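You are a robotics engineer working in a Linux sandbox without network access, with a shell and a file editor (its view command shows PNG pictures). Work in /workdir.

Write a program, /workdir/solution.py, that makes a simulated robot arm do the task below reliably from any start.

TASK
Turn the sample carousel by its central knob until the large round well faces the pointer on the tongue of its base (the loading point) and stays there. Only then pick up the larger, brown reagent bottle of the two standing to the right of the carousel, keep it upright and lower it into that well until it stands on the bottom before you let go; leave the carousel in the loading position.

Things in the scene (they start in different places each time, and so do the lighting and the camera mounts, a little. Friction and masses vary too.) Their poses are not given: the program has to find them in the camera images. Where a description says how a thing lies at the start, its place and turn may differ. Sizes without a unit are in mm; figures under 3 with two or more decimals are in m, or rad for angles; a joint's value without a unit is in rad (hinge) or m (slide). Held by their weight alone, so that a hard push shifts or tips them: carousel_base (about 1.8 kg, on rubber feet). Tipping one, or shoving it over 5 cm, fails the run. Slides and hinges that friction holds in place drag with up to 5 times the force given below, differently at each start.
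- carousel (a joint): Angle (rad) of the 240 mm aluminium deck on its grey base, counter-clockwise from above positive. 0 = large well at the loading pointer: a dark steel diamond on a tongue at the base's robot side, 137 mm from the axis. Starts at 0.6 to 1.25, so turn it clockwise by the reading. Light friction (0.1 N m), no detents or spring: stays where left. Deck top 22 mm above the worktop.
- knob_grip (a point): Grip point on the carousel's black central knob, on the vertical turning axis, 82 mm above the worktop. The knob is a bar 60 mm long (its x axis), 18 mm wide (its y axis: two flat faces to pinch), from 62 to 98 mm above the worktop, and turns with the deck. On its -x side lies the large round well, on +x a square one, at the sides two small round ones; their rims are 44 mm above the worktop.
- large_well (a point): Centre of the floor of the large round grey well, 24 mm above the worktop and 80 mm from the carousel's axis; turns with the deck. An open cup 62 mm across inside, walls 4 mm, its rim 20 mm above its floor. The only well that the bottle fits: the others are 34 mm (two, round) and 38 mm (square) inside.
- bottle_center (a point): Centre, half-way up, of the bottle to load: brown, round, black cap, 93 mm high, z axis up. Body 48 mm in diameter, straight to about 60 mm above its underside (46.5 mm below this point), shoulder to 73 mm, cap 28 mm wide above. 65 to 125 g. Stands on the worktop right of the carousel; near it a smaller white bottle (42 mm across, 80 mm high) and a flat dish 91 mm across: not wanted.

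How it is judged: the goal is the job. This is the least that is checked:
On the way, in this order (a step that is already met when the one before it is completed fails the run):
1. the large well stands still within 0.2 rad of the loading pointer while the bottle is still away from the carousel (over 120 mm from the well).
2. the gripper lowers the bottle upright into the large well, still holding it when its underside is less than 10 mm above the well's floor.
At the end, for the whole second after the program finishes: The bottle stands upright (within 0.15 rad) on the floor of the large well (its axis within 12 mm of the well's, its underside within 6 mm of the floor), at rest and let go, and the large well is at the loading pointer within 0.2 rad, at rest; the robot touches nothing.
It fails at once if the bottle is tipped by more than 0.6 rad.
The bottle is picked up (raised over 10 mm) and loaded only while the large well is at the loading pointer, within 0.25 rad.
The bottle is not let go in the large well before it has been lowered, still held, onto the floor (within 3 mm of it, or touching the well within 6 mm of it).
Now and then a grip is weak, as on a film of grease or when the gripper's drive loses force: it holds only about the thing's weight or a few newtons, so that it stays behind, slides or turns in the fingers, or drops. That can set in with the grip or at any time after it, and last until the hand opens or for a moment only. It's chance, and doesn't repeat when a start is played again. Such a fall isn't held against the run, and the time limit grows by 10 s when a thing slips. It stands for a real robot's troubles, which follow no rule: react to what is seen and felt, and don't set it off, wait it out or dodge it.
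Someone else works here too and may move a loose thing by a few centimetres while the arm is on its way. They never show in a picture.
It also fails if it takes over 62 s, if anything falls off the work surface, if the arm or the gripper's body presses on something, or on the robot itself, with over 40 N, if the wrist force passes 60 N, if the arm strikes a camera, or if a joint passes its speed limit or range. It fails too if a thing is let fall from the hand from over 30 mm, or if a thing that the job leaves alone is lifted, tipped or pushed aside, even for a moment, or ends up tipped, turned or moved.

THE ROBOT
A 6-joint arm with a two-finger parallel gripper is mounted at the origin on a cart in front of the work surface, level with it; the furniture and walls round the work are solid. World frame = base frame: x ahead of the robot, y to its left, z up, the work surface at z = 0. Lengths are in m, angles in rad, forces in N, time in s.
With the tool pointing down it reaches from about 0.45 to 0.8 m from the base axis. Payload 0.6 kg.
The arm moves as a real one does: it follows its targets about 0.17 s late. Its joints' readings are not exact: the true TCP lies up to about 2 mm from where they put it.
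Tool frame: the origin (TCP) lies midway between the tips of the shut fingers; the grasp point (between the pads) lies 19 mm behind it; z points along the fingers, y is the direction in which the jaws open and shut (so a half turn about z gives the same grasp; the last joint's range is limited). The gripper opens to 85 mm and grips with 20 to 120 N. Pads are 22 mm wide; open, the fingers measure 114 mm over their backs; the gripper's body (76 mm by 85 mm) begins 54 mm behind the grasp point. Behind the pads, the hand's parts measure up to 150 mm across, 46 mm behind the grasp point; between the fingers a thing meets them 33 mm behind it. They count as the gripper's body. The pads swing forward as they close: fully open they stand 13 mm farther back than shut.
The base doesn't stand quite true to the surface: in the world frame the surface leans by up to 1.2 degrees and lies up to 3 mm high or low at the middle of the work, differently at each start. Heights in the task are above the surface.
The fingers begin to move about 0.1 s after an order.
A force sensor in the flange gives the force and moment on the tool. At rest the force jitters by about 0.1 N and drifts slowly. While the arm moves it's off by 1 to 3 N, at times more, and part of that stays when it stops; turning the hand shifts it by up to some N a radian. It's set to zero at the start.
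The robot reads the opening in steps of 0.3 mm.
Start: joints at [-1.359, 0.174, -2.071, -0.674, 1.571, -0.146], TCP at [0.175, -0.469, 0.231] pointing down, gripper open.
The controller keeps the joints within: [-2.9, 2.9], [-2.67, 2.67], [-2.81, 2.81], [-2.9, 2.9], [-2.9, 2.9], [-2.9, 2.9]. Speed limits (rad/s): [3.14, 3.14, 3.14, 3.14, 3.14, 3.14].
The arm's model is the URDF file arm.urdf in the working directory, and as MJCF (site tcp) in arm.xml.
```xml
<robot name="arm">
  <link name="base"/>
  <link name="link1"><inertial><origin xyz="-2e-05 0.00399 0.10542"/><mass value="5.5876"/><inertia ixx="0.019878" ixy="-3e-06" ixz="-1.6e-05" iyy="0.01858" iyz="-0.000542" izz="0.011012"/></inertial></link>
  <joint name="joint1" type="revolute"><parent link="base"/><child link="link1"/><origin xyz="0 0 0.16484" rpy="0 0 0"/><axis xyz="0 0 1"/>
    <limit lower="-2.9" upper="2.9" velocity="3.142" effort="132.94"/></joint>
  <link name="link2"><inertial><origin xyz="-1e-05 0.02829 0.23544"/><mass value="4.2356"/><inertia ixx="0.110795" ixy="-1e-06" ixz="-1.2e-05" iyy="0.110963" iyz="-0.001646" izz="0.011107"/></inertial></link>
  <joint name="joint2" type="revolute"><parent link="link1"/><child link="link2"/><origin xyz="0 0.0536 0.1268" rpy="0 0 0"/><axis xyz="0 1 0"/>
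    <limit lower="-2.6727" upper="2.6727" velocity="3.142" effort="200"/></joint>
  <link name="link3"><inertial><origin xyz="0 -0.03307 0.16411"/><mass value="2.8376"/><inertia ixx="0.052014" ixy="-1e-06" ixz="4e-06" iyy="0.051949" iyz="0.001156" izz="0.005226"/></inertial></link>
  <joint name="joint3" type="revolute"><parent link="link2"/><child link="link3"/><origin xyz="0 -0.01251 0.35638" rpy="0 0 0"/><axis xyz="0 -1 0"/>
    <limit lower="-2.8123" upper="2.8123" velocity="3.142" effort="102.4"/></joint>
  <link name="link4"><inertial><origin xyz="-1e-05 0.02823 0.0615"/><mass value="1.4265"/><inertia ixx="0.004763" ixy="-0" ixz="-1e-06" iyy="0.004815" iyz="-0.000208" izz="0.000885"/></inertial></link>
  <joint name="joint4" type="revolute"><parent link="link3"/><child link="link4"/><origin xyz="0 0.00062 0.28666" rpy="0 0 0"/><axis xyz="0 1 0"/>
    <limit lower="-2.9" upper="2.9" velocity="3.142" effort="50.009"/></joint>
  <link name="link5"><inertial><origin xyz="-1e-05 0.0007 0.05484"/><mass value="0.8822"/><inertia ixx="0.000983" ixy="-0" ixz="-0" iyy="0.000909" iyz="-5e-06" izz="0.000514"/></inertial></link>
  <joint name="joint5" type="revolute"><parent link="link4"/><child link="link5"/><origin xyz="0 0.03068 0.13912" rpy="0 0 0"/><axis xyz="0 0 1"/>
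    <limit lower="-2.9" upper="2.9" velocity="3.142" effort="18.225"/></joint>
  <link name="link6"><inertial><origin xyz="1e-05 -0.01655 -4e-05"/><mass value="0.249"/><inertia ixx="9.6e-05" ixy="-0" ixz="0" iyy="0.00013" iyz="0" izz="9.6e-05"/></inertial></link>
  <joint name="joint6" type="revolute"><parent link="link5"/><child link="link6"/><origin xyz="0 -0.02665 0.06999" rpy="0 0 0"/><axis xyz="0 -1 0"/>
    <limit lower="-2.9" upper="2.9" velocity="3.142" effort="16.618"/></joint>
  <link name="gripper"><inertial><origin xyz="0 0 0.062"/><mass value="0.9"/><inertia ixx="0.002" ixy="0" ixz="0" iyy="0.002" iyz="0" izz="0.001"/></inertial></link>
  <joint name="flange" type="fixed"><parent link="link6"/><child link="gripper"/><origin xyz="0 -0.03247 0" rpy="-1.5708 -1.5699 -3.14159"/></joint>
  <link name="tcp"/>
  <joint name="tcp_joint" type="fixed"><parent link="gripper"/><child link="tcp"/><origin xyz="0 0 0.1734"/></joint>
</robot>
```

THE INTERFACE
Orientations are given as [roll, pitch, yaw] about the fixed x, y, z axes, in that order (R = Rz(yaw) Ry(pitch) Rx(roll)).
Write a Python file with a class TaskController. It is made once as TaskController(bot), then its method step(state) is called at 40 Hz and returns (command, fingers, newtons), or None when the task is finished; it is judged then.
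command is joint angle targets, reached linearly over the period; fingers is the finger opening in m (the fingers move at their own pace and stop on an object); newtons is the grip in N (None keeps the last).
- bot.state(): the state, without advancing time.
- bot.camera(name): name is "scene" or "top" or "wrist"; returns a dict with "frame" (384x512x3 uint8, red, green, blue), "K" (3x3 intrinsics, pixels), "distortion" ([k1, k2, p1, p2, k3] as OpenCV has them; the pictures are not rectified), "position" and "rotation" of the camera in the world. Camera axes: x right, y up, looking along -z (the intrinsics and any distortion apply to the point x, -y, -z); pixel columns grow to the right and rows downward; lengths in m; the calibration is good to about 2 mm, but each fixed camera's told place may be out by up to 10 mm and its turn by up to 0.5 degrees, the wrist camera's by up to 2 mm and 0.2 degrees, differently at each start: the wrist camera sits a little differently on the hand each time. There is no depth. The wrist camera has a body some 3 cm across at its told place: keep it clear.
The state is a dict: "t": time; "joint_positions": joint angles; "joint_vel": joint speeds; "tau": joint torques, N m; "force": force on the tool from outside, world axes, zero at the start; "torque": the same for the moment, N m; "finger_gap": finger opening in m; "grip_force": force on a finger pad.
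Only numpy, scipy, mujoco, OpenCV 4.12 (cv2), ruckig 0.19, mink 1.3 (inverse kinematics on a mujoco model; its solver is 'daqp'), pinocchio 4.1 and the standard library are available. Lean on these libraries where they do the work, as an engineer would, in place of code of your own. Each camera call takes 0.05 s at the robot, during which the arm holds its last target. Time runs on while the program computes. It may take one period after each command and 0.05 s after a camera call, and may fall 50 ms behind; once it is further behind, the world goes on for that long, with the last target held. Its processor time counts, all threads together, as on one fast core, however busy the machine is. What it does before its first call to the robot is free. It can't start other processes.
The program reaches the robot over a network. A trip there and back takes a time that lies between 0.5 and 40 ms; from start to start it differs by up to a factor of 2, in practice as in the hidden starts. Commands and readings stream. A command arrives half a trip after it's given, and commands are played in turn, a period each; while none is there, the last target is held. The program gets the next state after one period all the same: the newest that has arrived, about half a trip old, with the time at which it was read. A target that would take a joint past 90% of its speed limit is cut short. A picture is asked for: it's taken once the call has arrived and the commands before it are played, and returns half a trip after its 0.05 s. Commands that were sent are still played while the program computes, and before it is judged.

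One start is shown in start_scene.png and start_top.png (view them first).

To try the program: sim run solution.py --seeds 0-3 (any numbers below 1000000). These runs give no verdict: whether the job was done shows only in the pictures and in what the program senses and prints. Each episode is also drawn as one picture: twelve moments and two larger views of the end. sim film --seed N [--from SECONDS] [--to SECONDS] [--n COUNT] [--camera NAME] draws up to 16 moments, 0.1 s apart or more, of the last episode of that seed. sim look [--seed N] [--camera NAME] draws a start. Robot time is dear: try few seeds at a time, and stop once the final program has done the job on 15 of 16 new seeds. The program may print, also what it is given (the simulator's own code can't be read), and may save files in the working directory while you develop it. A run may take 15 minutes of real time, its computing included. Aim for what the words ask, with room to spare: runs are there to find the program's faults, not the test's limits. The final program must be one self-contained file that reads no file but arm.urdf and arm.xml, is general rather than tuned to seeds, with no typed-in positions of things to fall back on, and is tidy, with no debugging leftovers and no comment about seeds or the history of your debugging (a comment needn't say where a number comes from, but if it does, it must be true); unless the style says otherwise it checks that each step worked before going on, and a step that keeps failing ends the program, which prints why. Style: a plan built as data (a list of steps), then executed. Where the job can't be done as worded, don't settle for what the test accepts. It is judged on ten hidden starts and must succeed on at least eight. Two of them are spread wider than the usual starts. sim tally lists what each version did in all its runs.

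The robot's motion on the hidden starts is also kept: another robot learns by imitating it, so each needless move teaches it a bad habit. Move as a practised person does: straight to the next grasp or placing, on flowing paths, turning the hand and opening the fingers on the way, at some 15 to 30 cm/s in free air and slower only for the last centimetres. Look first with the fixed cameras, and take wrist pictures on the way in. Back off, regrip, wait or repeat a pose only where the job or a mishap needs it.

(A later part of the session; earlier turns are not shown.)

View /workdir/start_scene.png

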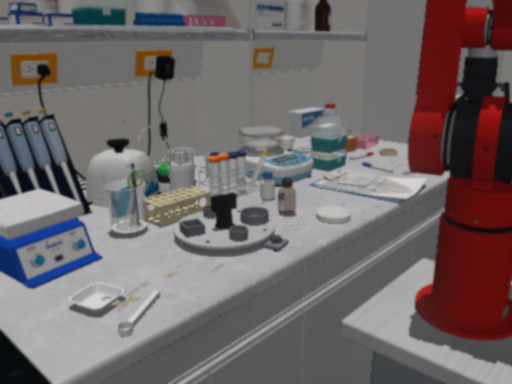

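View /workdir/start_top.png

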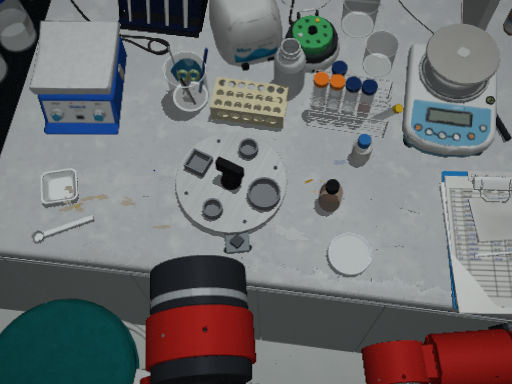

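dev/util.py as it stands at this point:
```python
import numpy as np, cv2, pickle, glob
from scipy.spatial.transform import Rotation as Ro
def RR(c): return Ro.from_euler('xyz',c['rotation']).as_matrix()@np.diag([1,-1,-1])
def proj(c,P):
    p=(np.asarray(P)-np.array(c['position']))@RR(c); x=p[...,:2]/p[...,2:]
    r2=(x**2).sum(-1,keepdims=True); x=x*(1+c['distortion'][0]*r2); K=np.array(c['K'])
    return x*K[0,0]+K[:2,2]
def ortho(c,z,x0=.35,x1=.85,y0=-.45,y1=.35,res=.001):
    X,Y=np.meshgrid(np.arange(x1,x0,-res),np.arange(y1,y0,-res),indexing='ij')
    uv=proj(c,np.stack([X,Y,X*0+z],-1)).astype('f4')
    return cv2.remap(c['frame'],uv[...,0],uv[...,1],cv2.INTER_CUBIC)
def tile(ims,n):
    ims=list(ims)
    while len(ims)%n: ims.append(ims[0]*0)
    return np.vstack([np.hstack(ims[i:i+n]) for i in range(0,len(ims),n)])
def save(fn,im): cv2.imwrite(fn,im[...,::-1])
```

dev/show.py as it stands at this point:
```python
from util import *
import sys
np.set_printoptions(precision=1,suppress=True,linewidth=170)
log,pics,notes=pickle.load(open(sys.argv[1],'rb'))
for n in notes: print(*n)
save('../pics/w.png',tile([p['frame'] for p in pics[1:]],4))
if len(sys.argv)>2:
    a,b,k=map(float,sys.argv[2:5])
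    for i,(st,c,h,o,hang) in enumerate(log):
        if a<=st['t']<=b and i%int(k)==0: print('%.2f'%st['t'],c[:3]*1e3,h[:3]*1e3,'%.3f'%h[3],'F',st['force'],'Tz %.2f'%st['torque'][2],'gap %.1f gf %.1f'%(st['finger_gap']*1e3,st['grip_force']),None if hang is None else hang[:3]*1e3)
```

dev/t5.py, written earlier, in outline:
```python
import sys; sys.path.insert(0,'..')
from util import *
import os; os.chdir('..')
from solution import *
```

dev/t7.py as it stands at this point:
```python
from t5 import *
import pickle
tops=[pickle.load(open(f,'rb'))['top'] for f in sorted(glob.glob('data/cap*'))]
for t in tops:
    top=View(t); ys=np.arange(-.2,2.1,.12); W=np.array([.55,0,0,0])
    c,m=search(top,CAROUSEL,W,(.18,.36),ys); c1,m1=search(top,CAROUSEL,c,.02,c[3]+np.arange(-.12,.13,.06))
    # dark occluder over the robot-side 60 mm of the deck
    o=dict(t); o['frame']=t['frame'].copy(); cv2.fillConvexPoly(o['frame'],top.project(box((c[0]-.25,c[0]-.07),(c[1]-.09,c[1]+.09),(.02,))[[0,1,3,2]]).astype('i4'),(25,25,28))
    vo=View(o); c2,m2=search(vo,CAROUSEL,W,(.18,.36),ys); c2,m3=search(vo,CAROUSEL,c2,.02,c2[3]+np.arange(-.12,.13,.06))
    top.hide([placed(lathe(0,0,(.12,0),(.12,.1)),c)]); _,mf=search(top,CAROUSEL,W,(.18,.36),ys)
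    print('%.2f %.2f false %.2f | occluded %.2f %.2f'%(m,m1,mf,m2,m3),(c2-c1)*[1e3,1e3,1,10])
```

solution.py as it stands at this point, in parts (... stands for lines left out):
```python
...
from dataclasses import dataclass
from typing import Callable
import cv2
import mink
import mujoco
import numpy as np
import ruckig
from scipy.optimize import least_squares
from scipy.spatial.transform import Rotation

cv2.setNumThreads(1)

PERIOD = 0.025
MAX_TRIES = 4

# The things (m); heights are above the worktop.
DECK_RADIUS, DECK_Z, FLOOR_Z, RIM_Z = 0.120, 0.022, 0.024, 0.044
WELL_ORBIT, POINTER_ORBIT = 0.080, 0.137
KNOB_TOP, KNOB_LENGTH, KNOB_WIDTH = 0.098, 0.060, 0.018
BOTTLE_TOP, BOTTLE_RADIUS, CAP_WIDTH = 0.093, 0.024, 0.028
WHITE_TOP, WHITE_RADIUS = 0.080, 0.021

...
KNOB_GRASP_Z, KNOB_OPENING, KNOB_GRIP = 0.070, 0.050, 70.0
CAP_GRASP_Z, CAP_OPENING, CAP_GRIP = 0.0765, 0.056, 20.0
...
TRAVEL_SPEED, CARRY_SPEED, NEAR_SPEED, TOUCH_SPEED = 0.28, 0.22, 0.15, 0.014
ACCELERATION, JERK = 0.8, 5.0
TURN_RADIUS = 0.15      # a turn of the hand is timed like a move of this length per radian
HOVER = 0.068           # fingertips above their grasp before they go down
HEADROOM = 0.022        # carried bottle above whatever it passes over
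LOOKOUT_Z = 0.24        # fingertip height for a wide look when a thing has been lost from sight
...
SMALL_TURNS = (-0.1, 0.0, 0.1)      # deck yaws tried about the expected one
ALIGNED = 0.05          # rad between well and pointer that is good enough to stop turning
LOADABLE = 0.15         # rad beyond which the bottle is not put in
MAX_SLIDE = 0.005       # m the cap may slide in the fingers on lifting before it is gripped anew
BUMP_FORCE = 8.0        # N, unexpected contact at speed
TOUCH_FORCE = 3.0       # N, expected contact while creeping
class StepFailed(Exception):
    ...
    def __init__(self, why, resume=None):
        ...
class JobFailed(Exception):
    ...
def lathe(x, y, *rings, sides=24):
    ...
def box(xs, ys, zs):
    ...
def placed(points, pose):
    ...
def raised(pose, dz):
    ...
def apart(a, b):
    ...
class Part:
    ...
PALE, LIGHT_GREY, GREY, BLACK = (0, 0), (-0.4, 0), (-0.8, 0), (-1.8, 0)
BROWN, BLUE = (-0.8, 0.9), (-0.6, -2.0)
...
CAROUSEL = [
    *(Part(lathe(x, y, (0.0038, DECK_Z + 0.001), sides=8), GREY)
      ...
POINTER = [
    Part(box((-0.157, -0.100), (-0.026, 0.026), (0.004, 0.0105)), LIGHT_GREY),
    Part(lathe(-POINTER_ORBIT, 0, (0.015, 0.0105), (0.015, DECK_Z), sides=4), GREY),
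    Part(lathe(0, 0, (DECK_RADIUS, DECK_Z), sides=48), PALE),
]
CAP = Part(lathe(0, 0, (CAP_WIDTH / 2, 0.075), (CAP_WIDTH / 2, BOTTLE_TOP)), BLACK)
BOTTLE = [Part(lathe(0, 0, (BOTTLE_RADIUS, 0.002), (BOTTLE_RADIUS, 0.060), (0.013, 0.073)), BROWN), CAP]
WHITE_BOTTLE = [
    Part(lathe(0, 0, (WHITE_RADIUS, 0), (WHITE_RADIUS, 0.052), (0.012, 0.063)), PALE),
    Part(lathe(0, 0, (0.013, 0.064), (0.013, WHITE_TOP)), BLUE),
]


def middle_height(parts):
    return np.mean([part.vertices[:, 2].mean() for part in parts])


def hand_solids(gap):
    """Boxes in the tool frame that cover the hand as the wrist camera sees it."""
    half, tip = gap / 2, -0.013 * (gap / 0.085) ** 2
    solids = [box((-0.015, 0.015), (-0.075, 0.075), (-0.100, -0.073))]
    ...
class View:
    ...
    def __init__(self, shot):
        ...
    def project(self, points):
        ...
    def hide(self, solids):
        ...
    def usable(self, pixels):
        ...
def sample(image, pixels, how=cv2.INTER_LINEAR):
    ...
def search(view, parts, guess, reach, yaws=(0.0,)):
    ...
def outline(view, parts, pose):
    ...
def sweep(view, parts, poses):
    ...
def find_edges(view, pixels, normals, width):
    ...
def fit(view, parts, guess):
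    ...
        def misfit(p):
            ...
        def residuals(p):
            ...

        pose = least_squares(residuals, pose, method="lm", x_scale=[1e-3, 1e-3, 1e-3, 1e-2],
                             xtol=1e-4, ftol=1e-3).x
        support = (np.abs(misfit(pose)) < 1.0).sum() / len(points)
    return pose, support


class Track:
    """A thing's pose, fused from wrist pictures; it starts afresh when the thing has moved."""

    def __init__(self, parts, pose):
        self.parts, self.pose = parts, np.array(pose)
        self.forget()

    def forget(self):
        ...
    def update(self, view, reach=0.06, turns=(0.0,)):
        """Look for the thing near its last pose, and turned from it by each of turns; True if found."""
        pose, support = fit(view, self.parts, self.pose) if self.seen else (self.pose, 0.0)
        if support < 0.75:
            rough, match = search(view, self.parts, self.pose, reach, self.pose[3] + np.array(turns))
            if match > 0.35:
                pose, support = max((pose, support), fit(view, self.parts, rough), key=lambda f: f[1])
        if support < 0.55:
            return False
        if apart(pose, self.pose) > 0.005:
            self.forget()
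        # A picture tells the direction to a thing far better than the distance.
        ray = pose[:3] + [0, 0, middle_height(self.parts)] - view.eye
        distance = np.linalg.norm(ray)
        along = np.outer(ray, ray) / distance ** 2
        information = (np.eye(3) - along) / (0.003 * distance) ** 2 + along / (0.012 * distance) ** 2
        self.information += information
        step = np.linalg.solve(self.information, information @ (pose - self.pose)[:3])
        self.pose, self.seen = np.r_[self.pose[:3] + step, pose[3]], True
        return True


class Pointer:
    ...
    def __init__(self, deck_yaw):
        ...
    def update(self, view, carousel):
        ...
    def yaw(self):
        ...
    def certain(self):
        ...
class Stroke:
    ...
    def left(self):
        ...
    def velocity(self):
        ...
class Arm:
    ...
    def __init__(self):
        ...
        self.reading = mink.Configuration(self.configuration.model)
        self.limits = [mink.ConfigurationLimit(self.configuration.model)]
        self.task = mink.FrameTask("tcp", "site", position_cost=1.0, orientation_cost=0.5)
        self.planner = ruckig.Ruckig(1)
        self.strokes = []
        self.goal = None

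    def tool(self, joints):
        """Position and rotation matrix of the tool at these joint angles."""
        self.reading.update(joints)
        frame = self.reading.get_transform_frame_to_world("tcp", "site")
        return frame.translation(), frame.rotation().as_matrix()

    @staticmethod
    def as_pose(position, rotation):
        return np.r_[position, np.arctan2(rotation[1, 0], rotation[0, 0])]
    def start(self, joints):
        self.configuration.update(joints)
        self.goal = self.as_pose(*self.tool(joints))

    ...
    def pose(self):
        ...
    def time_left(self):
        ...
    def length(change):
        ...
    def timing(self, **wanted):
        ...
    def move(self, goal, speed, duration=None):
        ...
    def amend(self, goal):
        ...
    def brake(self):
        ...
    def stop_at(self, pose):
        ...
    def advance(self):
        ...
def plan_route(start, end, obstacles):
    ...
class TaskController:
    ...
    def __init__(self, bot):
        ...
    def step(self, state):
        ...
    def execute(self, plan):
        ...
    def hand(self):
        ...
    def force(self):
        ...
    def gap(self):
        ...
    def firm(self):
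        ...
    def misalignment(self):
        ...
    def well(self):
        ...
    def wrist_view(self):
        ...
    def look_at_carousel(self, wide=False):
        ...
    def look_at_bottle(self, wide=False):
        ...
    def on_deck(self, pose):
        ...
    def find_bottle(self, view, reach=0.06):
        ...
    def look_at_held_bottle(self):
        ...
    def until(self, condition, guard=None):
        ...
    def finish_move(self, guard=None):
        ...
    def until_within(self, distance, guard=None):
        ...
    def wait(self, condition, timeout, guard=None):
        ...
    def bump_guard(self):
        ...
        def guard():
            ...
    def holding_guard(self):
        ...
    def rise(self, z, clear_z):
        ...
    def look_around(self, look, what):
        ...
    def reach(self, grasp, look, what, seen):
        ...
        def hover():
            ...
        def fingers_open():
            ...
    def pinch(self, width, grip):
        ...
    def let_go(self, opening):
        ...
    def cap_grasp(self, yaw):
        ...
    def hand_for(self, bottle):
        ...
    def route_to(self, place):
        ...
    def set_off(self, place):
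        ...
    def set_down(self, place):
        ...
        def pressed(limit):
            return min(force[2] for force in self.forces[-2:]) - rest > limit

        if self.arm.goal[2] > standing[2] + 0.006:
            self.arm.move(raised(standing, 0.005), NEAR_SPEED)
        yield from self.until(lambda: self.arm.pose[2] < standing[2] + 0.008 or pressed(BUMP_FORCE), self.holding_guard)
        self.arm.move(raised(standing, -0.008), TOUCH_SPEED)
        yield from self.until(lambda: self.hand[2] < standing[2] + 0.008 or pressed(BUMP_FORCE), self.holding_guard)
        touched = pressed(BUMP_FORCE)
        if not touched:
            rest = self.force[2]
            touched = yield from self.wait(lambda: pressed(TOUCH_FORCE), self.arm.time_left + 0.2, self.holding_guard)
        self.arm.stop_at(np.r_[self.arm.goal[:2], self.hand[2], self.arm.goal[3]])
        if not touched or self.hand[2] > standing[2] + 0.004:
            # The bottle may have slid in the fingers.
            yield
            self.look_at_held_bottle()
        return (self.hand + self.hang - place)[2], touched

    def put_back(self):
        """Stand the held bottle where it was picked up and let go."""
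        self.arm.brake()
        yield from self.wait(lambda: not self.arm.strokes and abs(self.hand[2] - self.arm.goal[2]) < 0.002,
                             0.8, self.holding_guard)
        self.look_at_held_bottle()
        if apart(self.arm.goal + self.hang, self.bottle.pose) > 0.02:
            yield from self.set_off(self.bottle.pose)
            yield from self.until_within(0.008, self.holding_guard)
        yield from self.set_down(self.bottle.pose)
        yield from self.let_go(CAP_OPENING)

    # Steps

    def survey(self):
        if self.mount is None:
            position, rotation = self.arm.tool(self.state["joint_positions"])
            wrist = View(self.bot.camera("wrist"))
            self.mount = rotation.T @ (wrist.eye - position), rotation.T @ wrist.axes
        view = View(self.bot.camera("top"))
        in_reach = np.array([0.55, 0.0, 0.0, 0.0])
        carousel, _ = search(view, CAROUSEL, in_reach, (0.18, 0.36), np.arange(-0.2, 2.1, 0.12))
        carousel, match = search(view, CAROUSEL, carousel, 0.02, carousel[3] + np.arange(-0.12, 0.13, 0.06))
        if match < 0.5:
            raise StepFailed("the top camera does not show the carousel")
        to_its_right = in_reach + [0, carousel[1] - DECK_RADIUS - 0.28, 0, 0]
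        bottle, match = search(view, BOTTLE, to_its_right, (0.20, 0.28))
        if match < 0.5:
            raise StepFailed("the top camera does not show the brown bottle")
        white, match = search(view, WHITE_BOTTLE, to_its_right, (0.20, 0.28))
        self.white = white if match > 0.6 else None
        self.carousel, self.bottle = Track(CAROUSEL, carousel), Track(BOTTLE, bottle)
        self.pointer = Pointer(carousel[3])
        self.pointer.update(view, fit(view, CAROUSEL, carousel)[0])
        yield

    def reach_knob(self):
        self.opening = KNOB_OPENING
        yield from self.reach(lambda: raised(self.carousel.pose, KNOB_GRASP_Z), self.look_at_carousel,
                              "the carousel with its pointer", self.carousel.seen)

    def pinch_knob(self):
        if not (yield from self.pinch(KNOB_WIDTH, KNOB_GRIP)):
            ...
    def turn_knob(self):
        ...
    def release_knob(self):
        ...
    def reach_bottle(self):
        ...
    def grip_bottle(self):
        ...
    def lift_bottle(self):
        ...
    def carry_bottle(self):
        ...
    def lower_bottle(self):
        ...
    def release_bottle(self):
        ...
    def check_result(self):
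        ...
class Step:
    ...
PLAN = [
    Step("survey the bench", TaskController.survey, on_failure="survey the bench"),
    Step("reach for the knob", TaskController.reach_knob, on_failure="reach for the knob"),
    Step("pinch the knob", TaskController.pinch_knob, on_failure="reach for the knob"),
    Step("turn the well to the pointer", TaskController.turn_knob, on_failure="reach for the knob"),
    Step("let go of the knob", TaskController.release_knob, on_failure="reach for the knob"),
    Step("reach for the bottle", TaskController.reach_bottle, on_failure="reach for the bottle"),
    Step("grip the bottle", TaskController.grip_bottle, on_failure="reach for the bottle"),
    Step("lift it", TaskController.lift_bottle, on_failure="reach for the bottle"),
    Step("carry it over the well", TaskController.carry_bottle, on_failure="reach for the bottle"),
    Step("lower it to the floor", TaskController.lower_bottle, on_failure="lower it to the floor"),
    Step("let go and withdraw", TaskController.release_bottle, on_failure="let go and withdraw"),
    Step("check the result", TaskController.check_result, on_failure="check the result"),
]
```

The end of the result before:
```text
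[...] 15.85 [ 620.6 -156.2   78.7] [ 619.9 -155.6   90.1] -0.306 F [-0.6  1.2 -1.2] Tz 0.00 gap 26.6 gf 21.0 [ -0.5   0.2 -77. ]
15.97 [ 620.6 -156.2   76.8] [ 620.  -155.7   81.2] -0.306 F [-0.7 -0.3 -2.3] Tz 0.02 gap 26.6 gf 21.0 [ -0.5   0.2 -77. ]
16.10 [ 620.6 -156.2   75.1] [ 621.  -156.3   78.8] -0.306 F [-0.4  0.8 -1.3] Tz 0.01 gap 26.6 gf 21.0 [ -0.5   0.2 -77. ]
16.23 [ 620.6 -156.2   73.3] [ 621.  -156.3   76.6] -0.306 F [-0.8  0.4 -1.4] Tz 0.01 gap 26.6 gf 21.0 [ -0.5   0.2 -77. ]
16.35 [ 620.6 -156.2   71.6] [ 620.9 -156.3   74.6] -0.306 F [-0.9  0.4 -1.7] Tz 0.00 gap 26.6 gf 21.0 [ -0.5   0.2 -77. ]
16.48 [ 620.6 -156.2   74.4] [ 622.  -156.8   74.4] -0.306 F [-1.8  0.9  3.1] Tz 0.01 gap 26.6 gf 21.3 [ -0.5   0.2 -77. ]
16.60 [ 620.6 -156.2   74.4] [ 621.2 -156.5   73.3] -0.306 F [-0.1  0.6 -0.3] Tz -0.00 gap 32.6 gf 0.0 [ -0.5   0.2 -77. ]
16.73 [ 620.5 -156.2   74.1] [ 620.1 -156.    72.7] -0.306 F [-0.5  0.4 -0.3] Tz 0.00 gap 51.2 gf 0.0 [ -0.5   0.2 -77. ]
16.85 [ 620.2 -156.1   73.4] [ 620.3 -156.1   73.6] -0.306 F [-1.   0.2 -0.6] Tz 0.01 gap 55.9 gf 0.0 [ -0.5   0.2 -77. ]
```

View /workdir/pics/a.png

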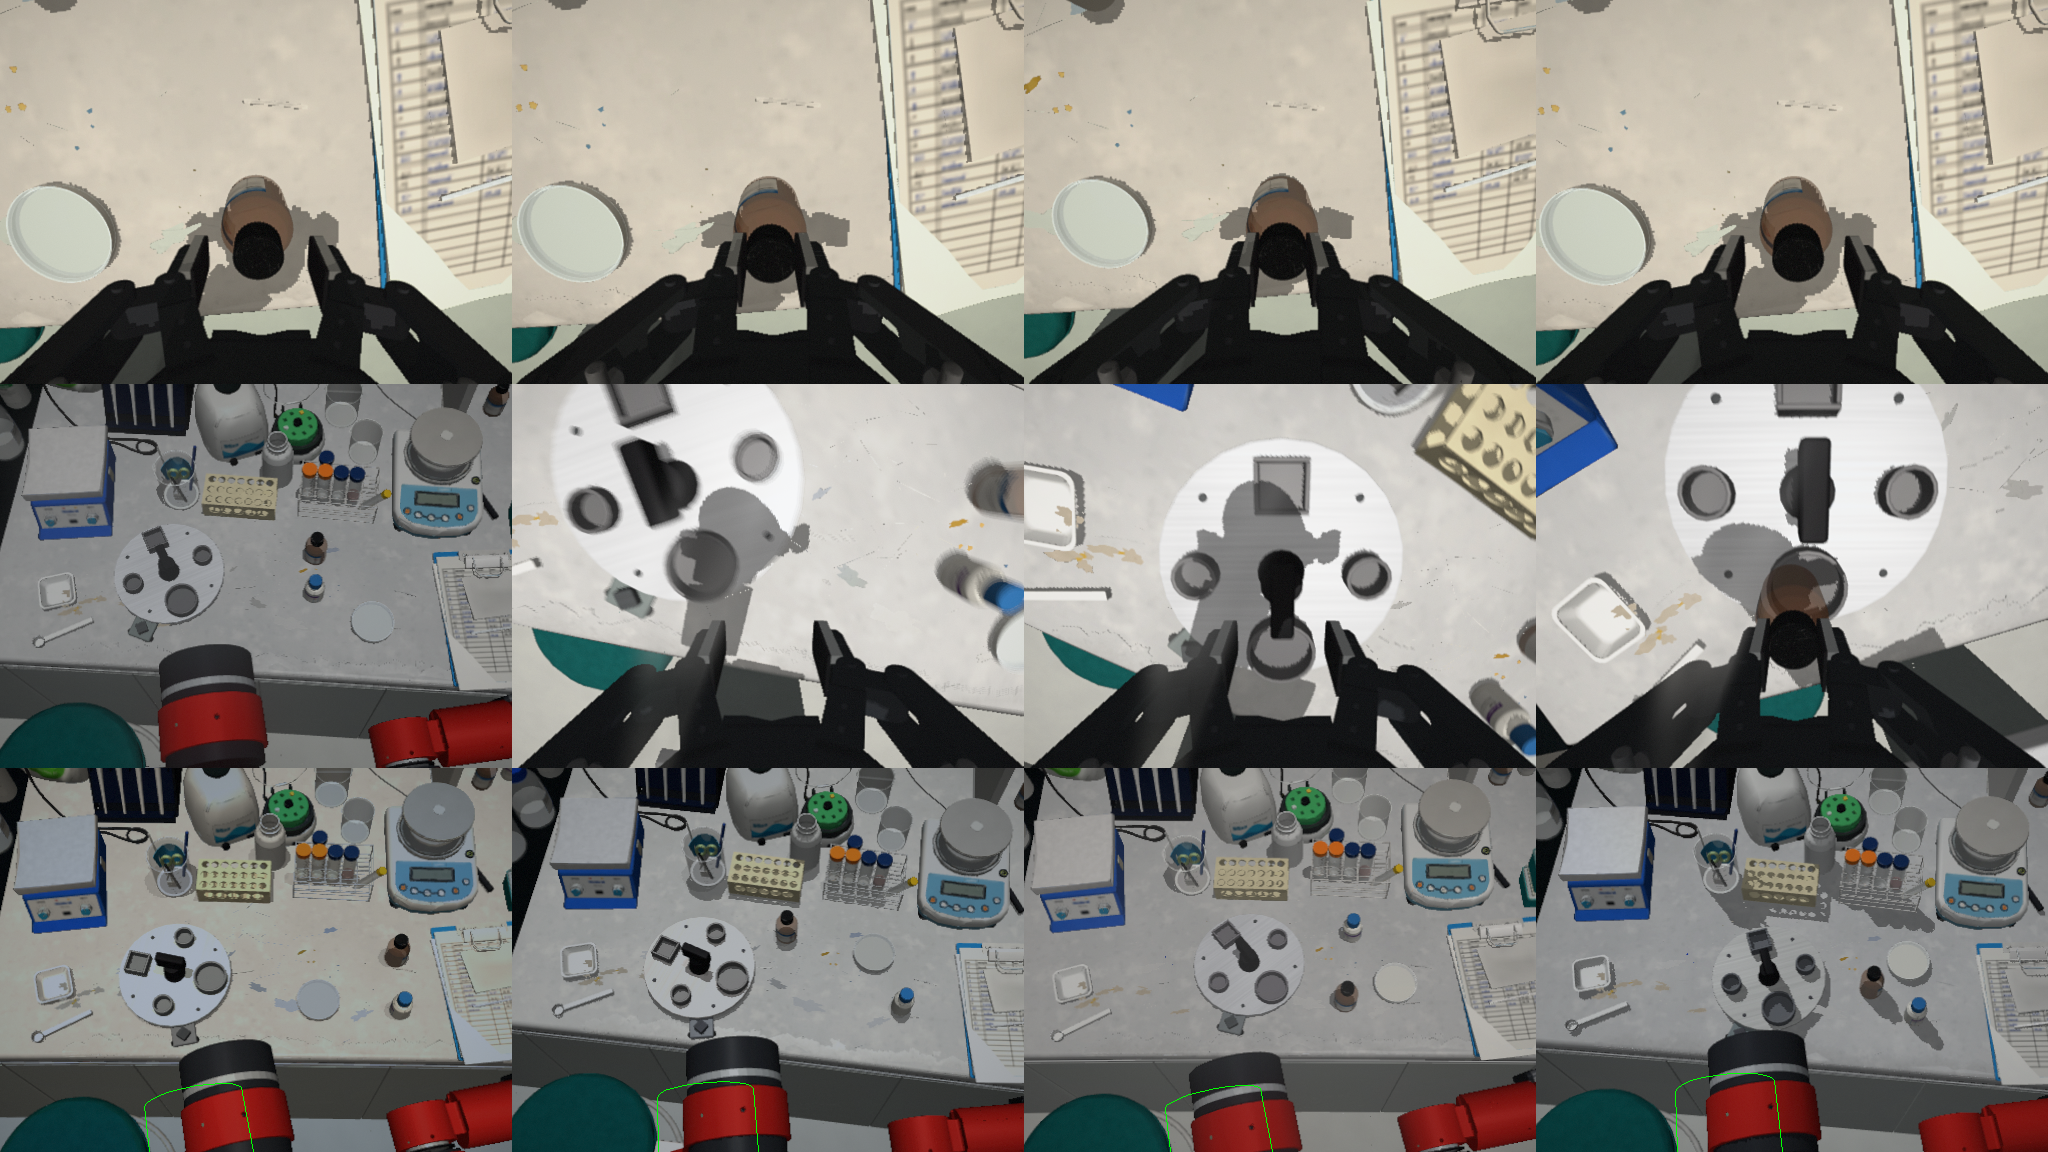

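```bash
cd /workdir/dev; python - <<'E'
from util import *
log,p,notes=pickle.load(open('../data/run_1799224896072.pkl','rb'))
for st,c,h,o,hang in log:
    if 9.95<st['t']<10.2 or 15.9<st['t']<16.45: print('%.3f cmd %.4f gap %.1f gf %.1f z %.1f'%(st['t'],o,st['finger_gap']*1e3,st['grip_force'],h[2]*1e3),st['force'].round(1),hang)
# any other dips of grip force while holding
for f in sorted(glob.glob('../data/run*')):
    log,p,notes=pickle.load(open(f,'rb'))
    print(f[-10:],[round(log[i][0]['t'],2) for i in range(12,len(log)) if all(l[3]==0 for l in log[i-12:i+1]) and log[i-1][0]['grip_force']>15 and log[i][0]['grip_force']<15],end='; ')
o=[]
import sys; sys.path.insert(0,'..')
import os; os.chdir('..')
from solution import *
for f in sorted(glob.glob('data/cap*'))[-4:]:
    d=pickle.load(open(f,'rb')); v=View(d['top']); a=Arm(); a.reading.update(d['state']['joint_positions'])
    T=a.reading.get_transform_frame_to_world('link3','body')
    c=lathe(0,0,(.058,-.1),(.058,.125))[:,[0,2,1]]@T.rotation().as_matrix().T+T.translation()
    im=v.frame.copy(); cv2.polylines(im,[cv2.convexHull(v.project(c).astype('i4'))],True,(0,255,0)); o.append(im)
save('pics/a.png',tile(o,4))
E
```

View /workdir/pics/a.png

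```text
9.975 cmd 0.0000 gap 26.6 gf 21.5 z 72.3 [-1.2 -1.3  0.7] [-4.50921271e-04  4.22637686e-05 -7.79353232e-02  0.00000000e+00]
10.000 cmd 0.0000 gap 26.6 gf 20.9 z 72.3 [-1.2 -1.5  0.7] [-4.50921271e-04  4.22637686e-05 -7.79353232e-02  0.00000000e+00]
10.025 cmd 0.0000 gap 26.6 gf 20.7 z 72.4 [-1.9 -1.1 -0.3] [-4.50921271e-04  4.22637686e-05 -7.79353232e-02  0.00000000e+00]
10.050 cmd 0.0000 gap 26.9 gf 17.0 z 72.8 [-1.4 -0.9 -1.2] [-4.50921271e-04  4.22637686e-05 -7.79353232e-02  0.00000000e+00]
10.075 cmd 0.0000 gap 27.2 gf 7.1 z 73.7 [-1.3 -1.  -1.9] [-4.50921271e-04  4.22637686e-05 -7.95000000e-02  0.00000000e+00]
10.158 cmd 0.0000 gap 26.3 gf 22.8 z 80.5 [-2.  -0.5 -1.5] [-4.50921271e-04  4.22637686e-05 -7.95000000e-02  0.00000000e+00]
10.183 cmd 0.0000 gap 26.3 gf 22.8 z 83.1 [-2.4 -0.8 -0.4] [-4.50921271e-04  4.22637686e-05 -7.95000000e-02  0.00000000e+00]
15.925 cmd 0.0000 gap 26.6 gf 21.6 z 141.9 [-1.  -0.6 -0.3] [-5.12975976e-04  4.81003178e-05 -7.85000000e-02  0.00000000e+00]
15.950 cmd 0.0000 gap 26.6 gf 21.6 z 139.9 [-0.9 -0.8  0.4] [-5.12975976e-04  4.81003178e-05 -7.85000000e-02  0.00000000e+00]
15.975 cmd 0.0000 gap 26.6 gf 21.6 z 137.6 [-0.8 -0.7 -0.7] [-5.12975976e-04  4.81003178e-05 -7.85000000e-02  0.00000000e+00]
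16.000 cmd 0.0000 gap 26.6 gf 21.6 z 134.9 [-0.9 -0.4 -0.2] [-5.12975976e-04  4.81003178e-05 -7.85000000e-02  0.00000000e+00]
16.025 cmd 0.0000 gap 26.6 gf 21.6 z 132.1 [-1.5 -1.6 -1. ] [-5.12975976e-04  4.81003178e-05 -7.85000000e-02  0.00000000e+00]
16.050 cmd 0.0310 gap 26.6 gf 21.6 z 129.2 [-1.7 -0.9 -0.7] [-5.12975976e-04  4.81003178e-05 -7.85000000e-02  0.00000000e+00]
16.075 cmd 0.0310 gap 26.6 gf 21.6 z 126.5 [-1.  -0.6 -1.5] [-5.12975976e-04  4.81003178e-05 -7.85000000e-02  0.00000000e+00]
16.100 cmd 0.0310 gap 26.6 gf 21.6 z 123.9 [-1.4 -1.7 -1.5] [-5.12975976e-04  4.81003178e-05 -7.85000000e-02  0.00000000e+00]
16.125 cmd 0.0000 gap 26.6 gf 21.6 z 121.5 [-1.2 -0.5 -1.3] [-5.12975976e-04  4.81003178e-05 -7.85000000e-02  0.00000000e+00]
16.150 cmd 0.0000 gap 26.6 gf 21.6 z 119.3 [-1.1 -1.4 -0.9] [-5.12975976e-04  4.81003178e-05 -7.85000000e-02  0.00000000e+00]
16.175 cmd 0.0000 gap 28.1 gf 0.0 z 117.4 [-2.  -1.6 -0.3] [-5.12975976e-04  4.81003178e-05 -7.85000000e-02  0.00000000e+00]
16.200 cmd 0.0000 gap 30.5 gf 0.0 z 115.8 [-1.5 -1.  -0.7] [-5.12975976e-04  4.81003178e-05 -7.85000000e-02  0.00000000e+00]
16.225 cmd 0.0000 gap 30.8 gf 0.8 z 114.6 [-2.4 -0.7  0.7] [-5.12975976e-04  4.81003178e-05 -7.85000000e-02  0.00000000e+00]
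16.250 cmd 0.0000 gap 29.6 gf 0.5 z 113.7 [-1.8  0.3  0.3] [-5.12975976e-04  4.81003178e-05 -7.85000000e-02  0.00000000e+00]
16.275 cmd 0.0000 gap 26.3 gf 15.8 z 113.0 [-4.4 -1.7  8. ] [-5.12975976e-04  4.81003178e-05 -7.85000000e-02  0.00000000e+00]
16.300 cmd 0.0000 gap 26.0 gf 19.4 z 113.3 [-1.8 -2.1  3.4] [-5.12975976e-04  4.81003178e-05 -7.85000000e-02  0.00000000e+00]
16.325 cmd 0.0560 gap 26.0 gf 20.1 z 113.2 [-1.6 -0.7  5.9] [-5.12975976e-04  4.81003178e-05 -8.60000000e-02  0.00000000e+00]
16.408 cmd 0.0560 gap 26.0 gf 20.3 z 113.2 [-2.4 -2.1  8.3] [-5.12975976e-04  4.81003178e-05 -8.60000000e-02  0.00000000e+00]
16.433 cmd 0.0560 gap 26.0 gf 20.1 z 113.2 [-1.9 -2.   6.7] [-5.12975976e-04  4.81003178e-05 -8.60000000e-02  0.00000000e+00]
276106.pkl []; 278302.pkl []; 384412.pkl []; 386053.pkl []; 392326.pkl []; 397442.pkl [12.11]; 415355.pkl []; 418315.pkl []; 422731.pkl []; 439439.pkl []; 643207.pkl []; 645234.pkl []; 654272.pkl []; 670111.pkl []; 680273.pkl []; 680615.pkl []; 684925.pkl []; 896021.pkl []; 896072.pkl [10.07]; 902727.pkl []; 911381.pkl [];
```

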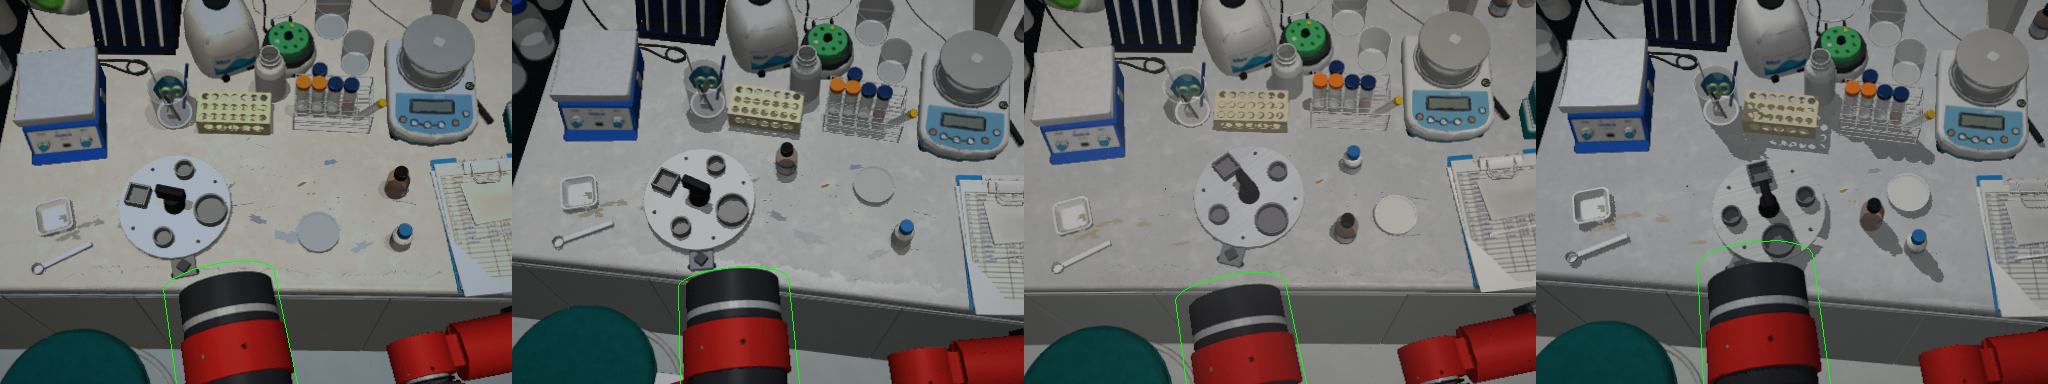

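```bash
cd /workdir/dev; python show.py ../data/run_1799224397442.pkl 11.95 12.45 1 | tail -n 20; cd ..; python - <<'E'
s=open('solution.py').read()
def rep(a,b):
    global s
    assert s.count(a)==1,a
    s=s.replace(a,b)
def between(a,b,new):
    global s
    i=s.index(a);j=s.index(b,i); s=s[:i]+new+s[j:]
between('    def survey','    def reach_knob','''    def survey(self):
        joints = self.state["joint_positions"]
        if self.mount is None:
            position, rotation = self.arm.frame(joints)
            wrist = View(self.bot.camera("wrist"))
            self.mount = rotation.T @ (wrist.eye - position), rotation.T @ wrist.axes
        view = View(self.bot.camera("top"))
        position, rotation = self.arm.frame(joints, "link3", "body")
        view.hide([ELBOW @ rotation.T + position])
        yield
        carousel, support = find_carousel(view)
        if support < MIN_SUPPORT:
            raise StepFailed("the top camera does not show the carousel")
        to_its_right = np.array([BENCH_X, carousel[1] - DECK_RADIUS - 0.28, 0, 0])
        bottle, match = search(view, BOTTLE, to_its_right, (BENCH_REACH, 0.28))
        if match < 0.5:
            raise StepFailed("the top camera does not show the brown bottle")
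        white, match = search(view, WHITE_BOTTLE, to_its_right, (BENCH_REACH, 0.28))
        self.white = white if match > 0.6 else None
        self.pointer = Pointer(carousel[3])
        self.pointer.update(view, carousel)
        self.carousel, self.bottle = Track(CAROUSEL, carousel), Track(BOTTLE, bottle)

''')
rep('''class Track:''','''def find_carousel(view):
    """The best fit among the likeliest places in each strip of the bench; returns its pose and support."""
    fits = []
    for y in (-0.2, 0.0, 0.2):
        rough, _ = search(view, CAROUSEL, np.array([BENCH_X, y, 0, 0]), (BENCH_REACH, 0.1), np.arange(-0.2, 2.1, 0.16))
        rough, _ = search(view, CAROUSEL, rough, 0.02, rough[3] + np.arange(-0.12, 0.13, 0.06))
        fits.append(fit(view, CAROUSEL, rough))
    return max(fits, key=lambda f: f[1])


class Track:''')
rep("if support < 0.55:","if support < MIN_SUPPORT:")
rep('''# Checks.
''','''# Checks.
MIN_SUPPORT = 0.55      # share of a thing's outline that must lie on edges in a picture
''')
rep('''# The things (m)''','''# The band of the bench that is searched for the things: its middle in x and half its depth (m).
BENCH_X, BENCH_REACH = 0.55, 0.20

# The things (m)''')
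rep('''

def middle_height''','''# The elbow's housing in link3's frame; it can stand in the top camera's way.
ELBOW = lathe(0, 0, (0.054, -0.100), (0.054, 0.115))[:, [0, 2, 1]]


def middle_height''')
rep('''    def tool(self, joints):
        """Position and rotation matrix of the tool at these joint angles."""
        self.reading.update(joints)
        frame = self.reading.get_transform_frame_to_world("tcp", "site")''','''    def frame(self, joints, name="tcp", kind="site"):
        """Position and rotation matrix of a frame of the arm at these joint angles."""
        self.reading.update(joints)
        frame = self.reading.get_transform_frame_to_world(name, kind)''')
s=s.replace("self.tool(","self.frame(").replace("arm.tool(","arm.frame(")
rep('''        self.look_at_held_bottle()
        if hang[2]''','''        self.look_at_held_bottle()
        yield
        if hang[2]''')
open('solution.py','w').write(s)
E
cd dev; sed -i 's/arm.tool/arm.frame/' t5.py; cat > t7.py <<'E'
from t5 import *
import pickle,time
tops=[pickle.load(open(f,'rb'))['top'] for f in sorted(glob.glob('data/cap*'))]+[pickle.load(open(f,'rb'))[1][1] for f in sorted(glob.glob('data/run*'))[-12:]]
for t in tops:
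    top=View(t); t0=time.process_time(); c,m=find_carousel(top); t0=time.process_time()-t0
    vo=View(t); vo.hide([box((c[0]-.25,c[0]-.07),(c[1]-.09,c[1]+.09),(.02,))]); c2,m2=find_carousel(vo)
    top.hide([placed(lathe(0,0,(.12,0),(.12,.1)),c)]); _,mf=find_carousel(top)
    print('%.2f false %.2f | occluded %.2f t %.2f'%(m,mf,m2,t0),(c2-c)*[1e3,1e3,1e3,10],c*[1e3,1e3,1e3,1])
E
python t7.py
```

```text
11.96 [526.7  37.9 198.2] [536.6  -2.  200.1] -0.286 F [ 0.1  1.2 -0.1] Tz -0.00 gap 26.6 gf 22.3 [  0.    0.  -75.9]
11.98 [525.4  43.3 198.2] [535.4   3.3 200.1] -0.286 F [-0.5  1.3 -0.3] Tz -0.01 gap 26.6 gf 22.3 [  0.    0.  -75.9]
12.01 [524.1  48.6 198.2] [534.1   8.6 200.1] -0.286 F [-0.2  0.6 -0.5] Tz -0.01 gap 26.6 gf 22.3 [  0.    0.  -75.9]
12.03 [522.8  54.  198.2] [532.8  14.1 200.1] -0.286 F [ 0.5  1.8 -1. ] Tz 0.01 gap 26.6 gf 21.1 [  0.    0.  -75.9]
12.06 [521.6  59.3 198.2] [531.5  19.2 200.1] -0.286 F [-0.3 -0.2 -1.6] Tz -0.01 gap 26.6 gf 20.6 [  0.    0.  -75.9]
12.08 [520.3  64.7 198.2] [530.3  24.7 200.1] -0.286 F [ 0.2  1.9 -1.2] Tz -0.00 gap 26.6 gf 20.7 [  0.    0.  -75.9]
12.11 [519.   70.  198.2] [529.   30.  200.1] -0.286 F [-0.   1.3 -1.7] Tz -0.01 gap 27.2 gf 10.1 [  0.    0.  -75.9]
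12.13 [517.7  75.3 198.2] [527.7  35.4 200.2] -0.286 F [ 0.7  1.2 -1.9] Tz -0.01 gap 27.2 gf 7.4 [  0.    0.  -75.9]
12.16 [516.4  80.7 198.2] [526.5  40.7 200.2] -0.286 F [ 0.1  1.3 -1.6] Tz -0.01 gap 26.6 gf 23.9 [  0.    0.  -75.9]
12.18 [515.1  86.  198.2] [525.2  46.1 200.2] -0.286 F [ 1.1  1.3 -0.9] Tz -0.00 gap 26.6 gf 23.8 [  0.    0.  -75.9]
12.21 [513.9  91.4 198.2] [523.9  51.4 200.2] -0.286 F [ 1.1  0.  -1.2] Tz -0.01 gap 26.6 gf 23.8 [  0.    0.  -75.9]
12.23 [512.6  96.7 198.2] [522.6  56.7 200.2] -0.286 F [ 1.7 -0.1 -0.8] Tz -0.01 gap 26.6 gf 23.8 [  0.    0.  -75.9]
12.26 [511.3 102.1 198.2] [521.3  62.1 200.2] -0.286 F [ 0.7  0.  -1.3] Tz -0.01 gap 26.6 gf 23.8 [  0.    0.  -75.9]
12.28 [510.  107.4 198.2] [520.1  67.4 200.2] -0.286 F [ 0.   0.3 -0.5] Tz -0.01 gap 26.6 gf 23.8 [  0.    0.  -75.9]
12.31 [508.7 112.8 198.2] [518.8  72.8 200.2] -0.286 F [ 0.7  0.6 -1.2] Tz -0.00 gap 26.6 gf 23.8 [  0.    0.  -75.9]
12.33 [507.4 118.1 198.2] [517.5  78.1 200.2] -0.286 F [ 0.9  1.1 -0.9] Tz 0.00 gap 26.6 gf 23.8 [  0.    0.  -75.9]
12.36 [506.1 123.5 198.2] [516.3  83.5 200.2] -0.286 F [-0.1  1.7 -0.8] Tz -0.01 gap 26.6 gf 23.8 [  0.    0.  -75.9]
12.38 [504.9 128.8 198.2] [515.   88.8 200.2] -0.286 F [-0.3  1.  -0.8] Tz -0.01 gap 26.6 gf 23.8 [  0.    0.  -75.9]
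12.41 [503.6 134.2 198.2] [513.7  94.2 200.2] -0.286 F [-0.2  1.4 -0.8] Tz -0.00 gap 26.6 gf 23.8 [  0.    0.  -75.9]
12.43 [502.3 139.5 198.2] [512.4  99.5 200.2] -0.286 F [-0.   1.  -0.9] Tz -0.01 gap 26.6 gf 23.8 [  0.    0.  -75.9]
0.78 false 0.19 | occluded 0.73 t 0.47 [-0.4 -0.1  0.6 -0. ] [535.1 197.1  -2.8   1.1]
0.83 false 0.12 | occluded 0.83 t 0.54 [ 0.3 -0.2 -0.7  0. ] [579.8 175.1   1.5   0.7]
0.77 false 0.08 | occluded 0.75 t 0.54 [-0.2 -0.2 -0.   0. ] [532.7 155.1  -0.6   0.7]
0.89 false 0.15 | occluded 0.88 t 0.65 [ 0.3  0.1 -0.5  0. ] [528.2 120.8   2.5   0.8]
0.91 false 0.11 | occluded 0.92 t 0.54 [-1.6 -0.5  2.3  0. ] [543.6  44.5  -5.9   0.7]
0.87 false 0.20 | occluded 0.86 t 0.53 [-1.1 -0.6  1.4  0.1] [533.2  59.5  -2.5   0.5]
0.82 false 0.07 | occluded 0.82 t 0.51 [-0.1 -0.3 -0.   0. ] [520.3  70.7   0.3   1.2]
0.91 false 0.18 | occluded 0.88 t 0.57 [ 0.3  0.1 -0.5  0. ] [573.6 159.2   3.    0.6]
0.83 false 0.12 | occluded 0.82 t 0.64 [-0.3 -0.1  0.5  0. ] [526.3 137.3  -0.8   1.4]
0.75 false 0.27 | occluded 0.77 t 0.62 [-0.  -0.3  0.   0. ] [526.8 140.5  -2.    1.3]
0.94 false 0.11 | occluded 0.93 t 0.60 [-1.  -0.2  1.5  0. ] [546.   25.1  -1.9   0.7]
0.91 false 0.23 | occluded 0.90 t 0.61 [-1.  -0.2  1.7 -0. ] [507.6  24.9  -4.5   0.4]
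0.83 false 0.13 | occluded 0.83 t 0.69 [-0.3 -0.1  0.5  0. ] [526.3 137.3  -0.8   1.4]
0.94 false 0.10 | occluded 0.91 t 0.63 [-1.2 -0.2  1.9 -0. ] [546.1  25.1  -2.1   0.7]
0.95 false 0.13 | occluded 0.93 t 0.62 [-0.2 -0.2  0.4  0. ] [523.7 101.3  -0.2   0.6]
0.90 false 0.19 | occluded 0.87 t 0.63 [-0.  -0.  -0.1  0. ] [549.5  55.2   2.9   0.5]
0.91 false 0.26 | occluded 0.88 t 0.65 [-1.1 -0.2  2.  -0. ] [507.7  25.   -4.7   0.4]
0.93 false 0.10 | occluded 0.92 t 0.65 [-0.3 -0.2  0.6  0. ] [532.5 105.5  -1.7   1.3]
0.78 false 0.13 | occluded 0.81 t 0.63 [-0.6 -0.7 -0.4  0.1] [536.8  74.5  -0.1   0.7]
0.78 false 0.15 | occluded 0.80 t 0.61 [-0.4 -0.1  0.4 -0. ] [532.7  -8.4  -0.9   0.9]
0.84 false 0.12 | occluded 0.82 t 0.63 [-0.1 -0.1  0.1  0. ] [515.3  40.8   0.6   0.9]
0.89 false 0.20 | occluded 0.90 t 0.64 [ 0.3 -0.  -0.9  0. ] [537.  160.4   0.7   0.6]
0.88 false 0.18 | occluded 0.86 t 0.58 [-0.7 -0.7  0.9  0. ] [515.  172.1  -2.5   0.9]
0.96 false 0.31 | occluded 0.96 t 0.59 [-0.2 -0.1  0.3  0. ] [561.3 176.   -0.8   0.5]
```

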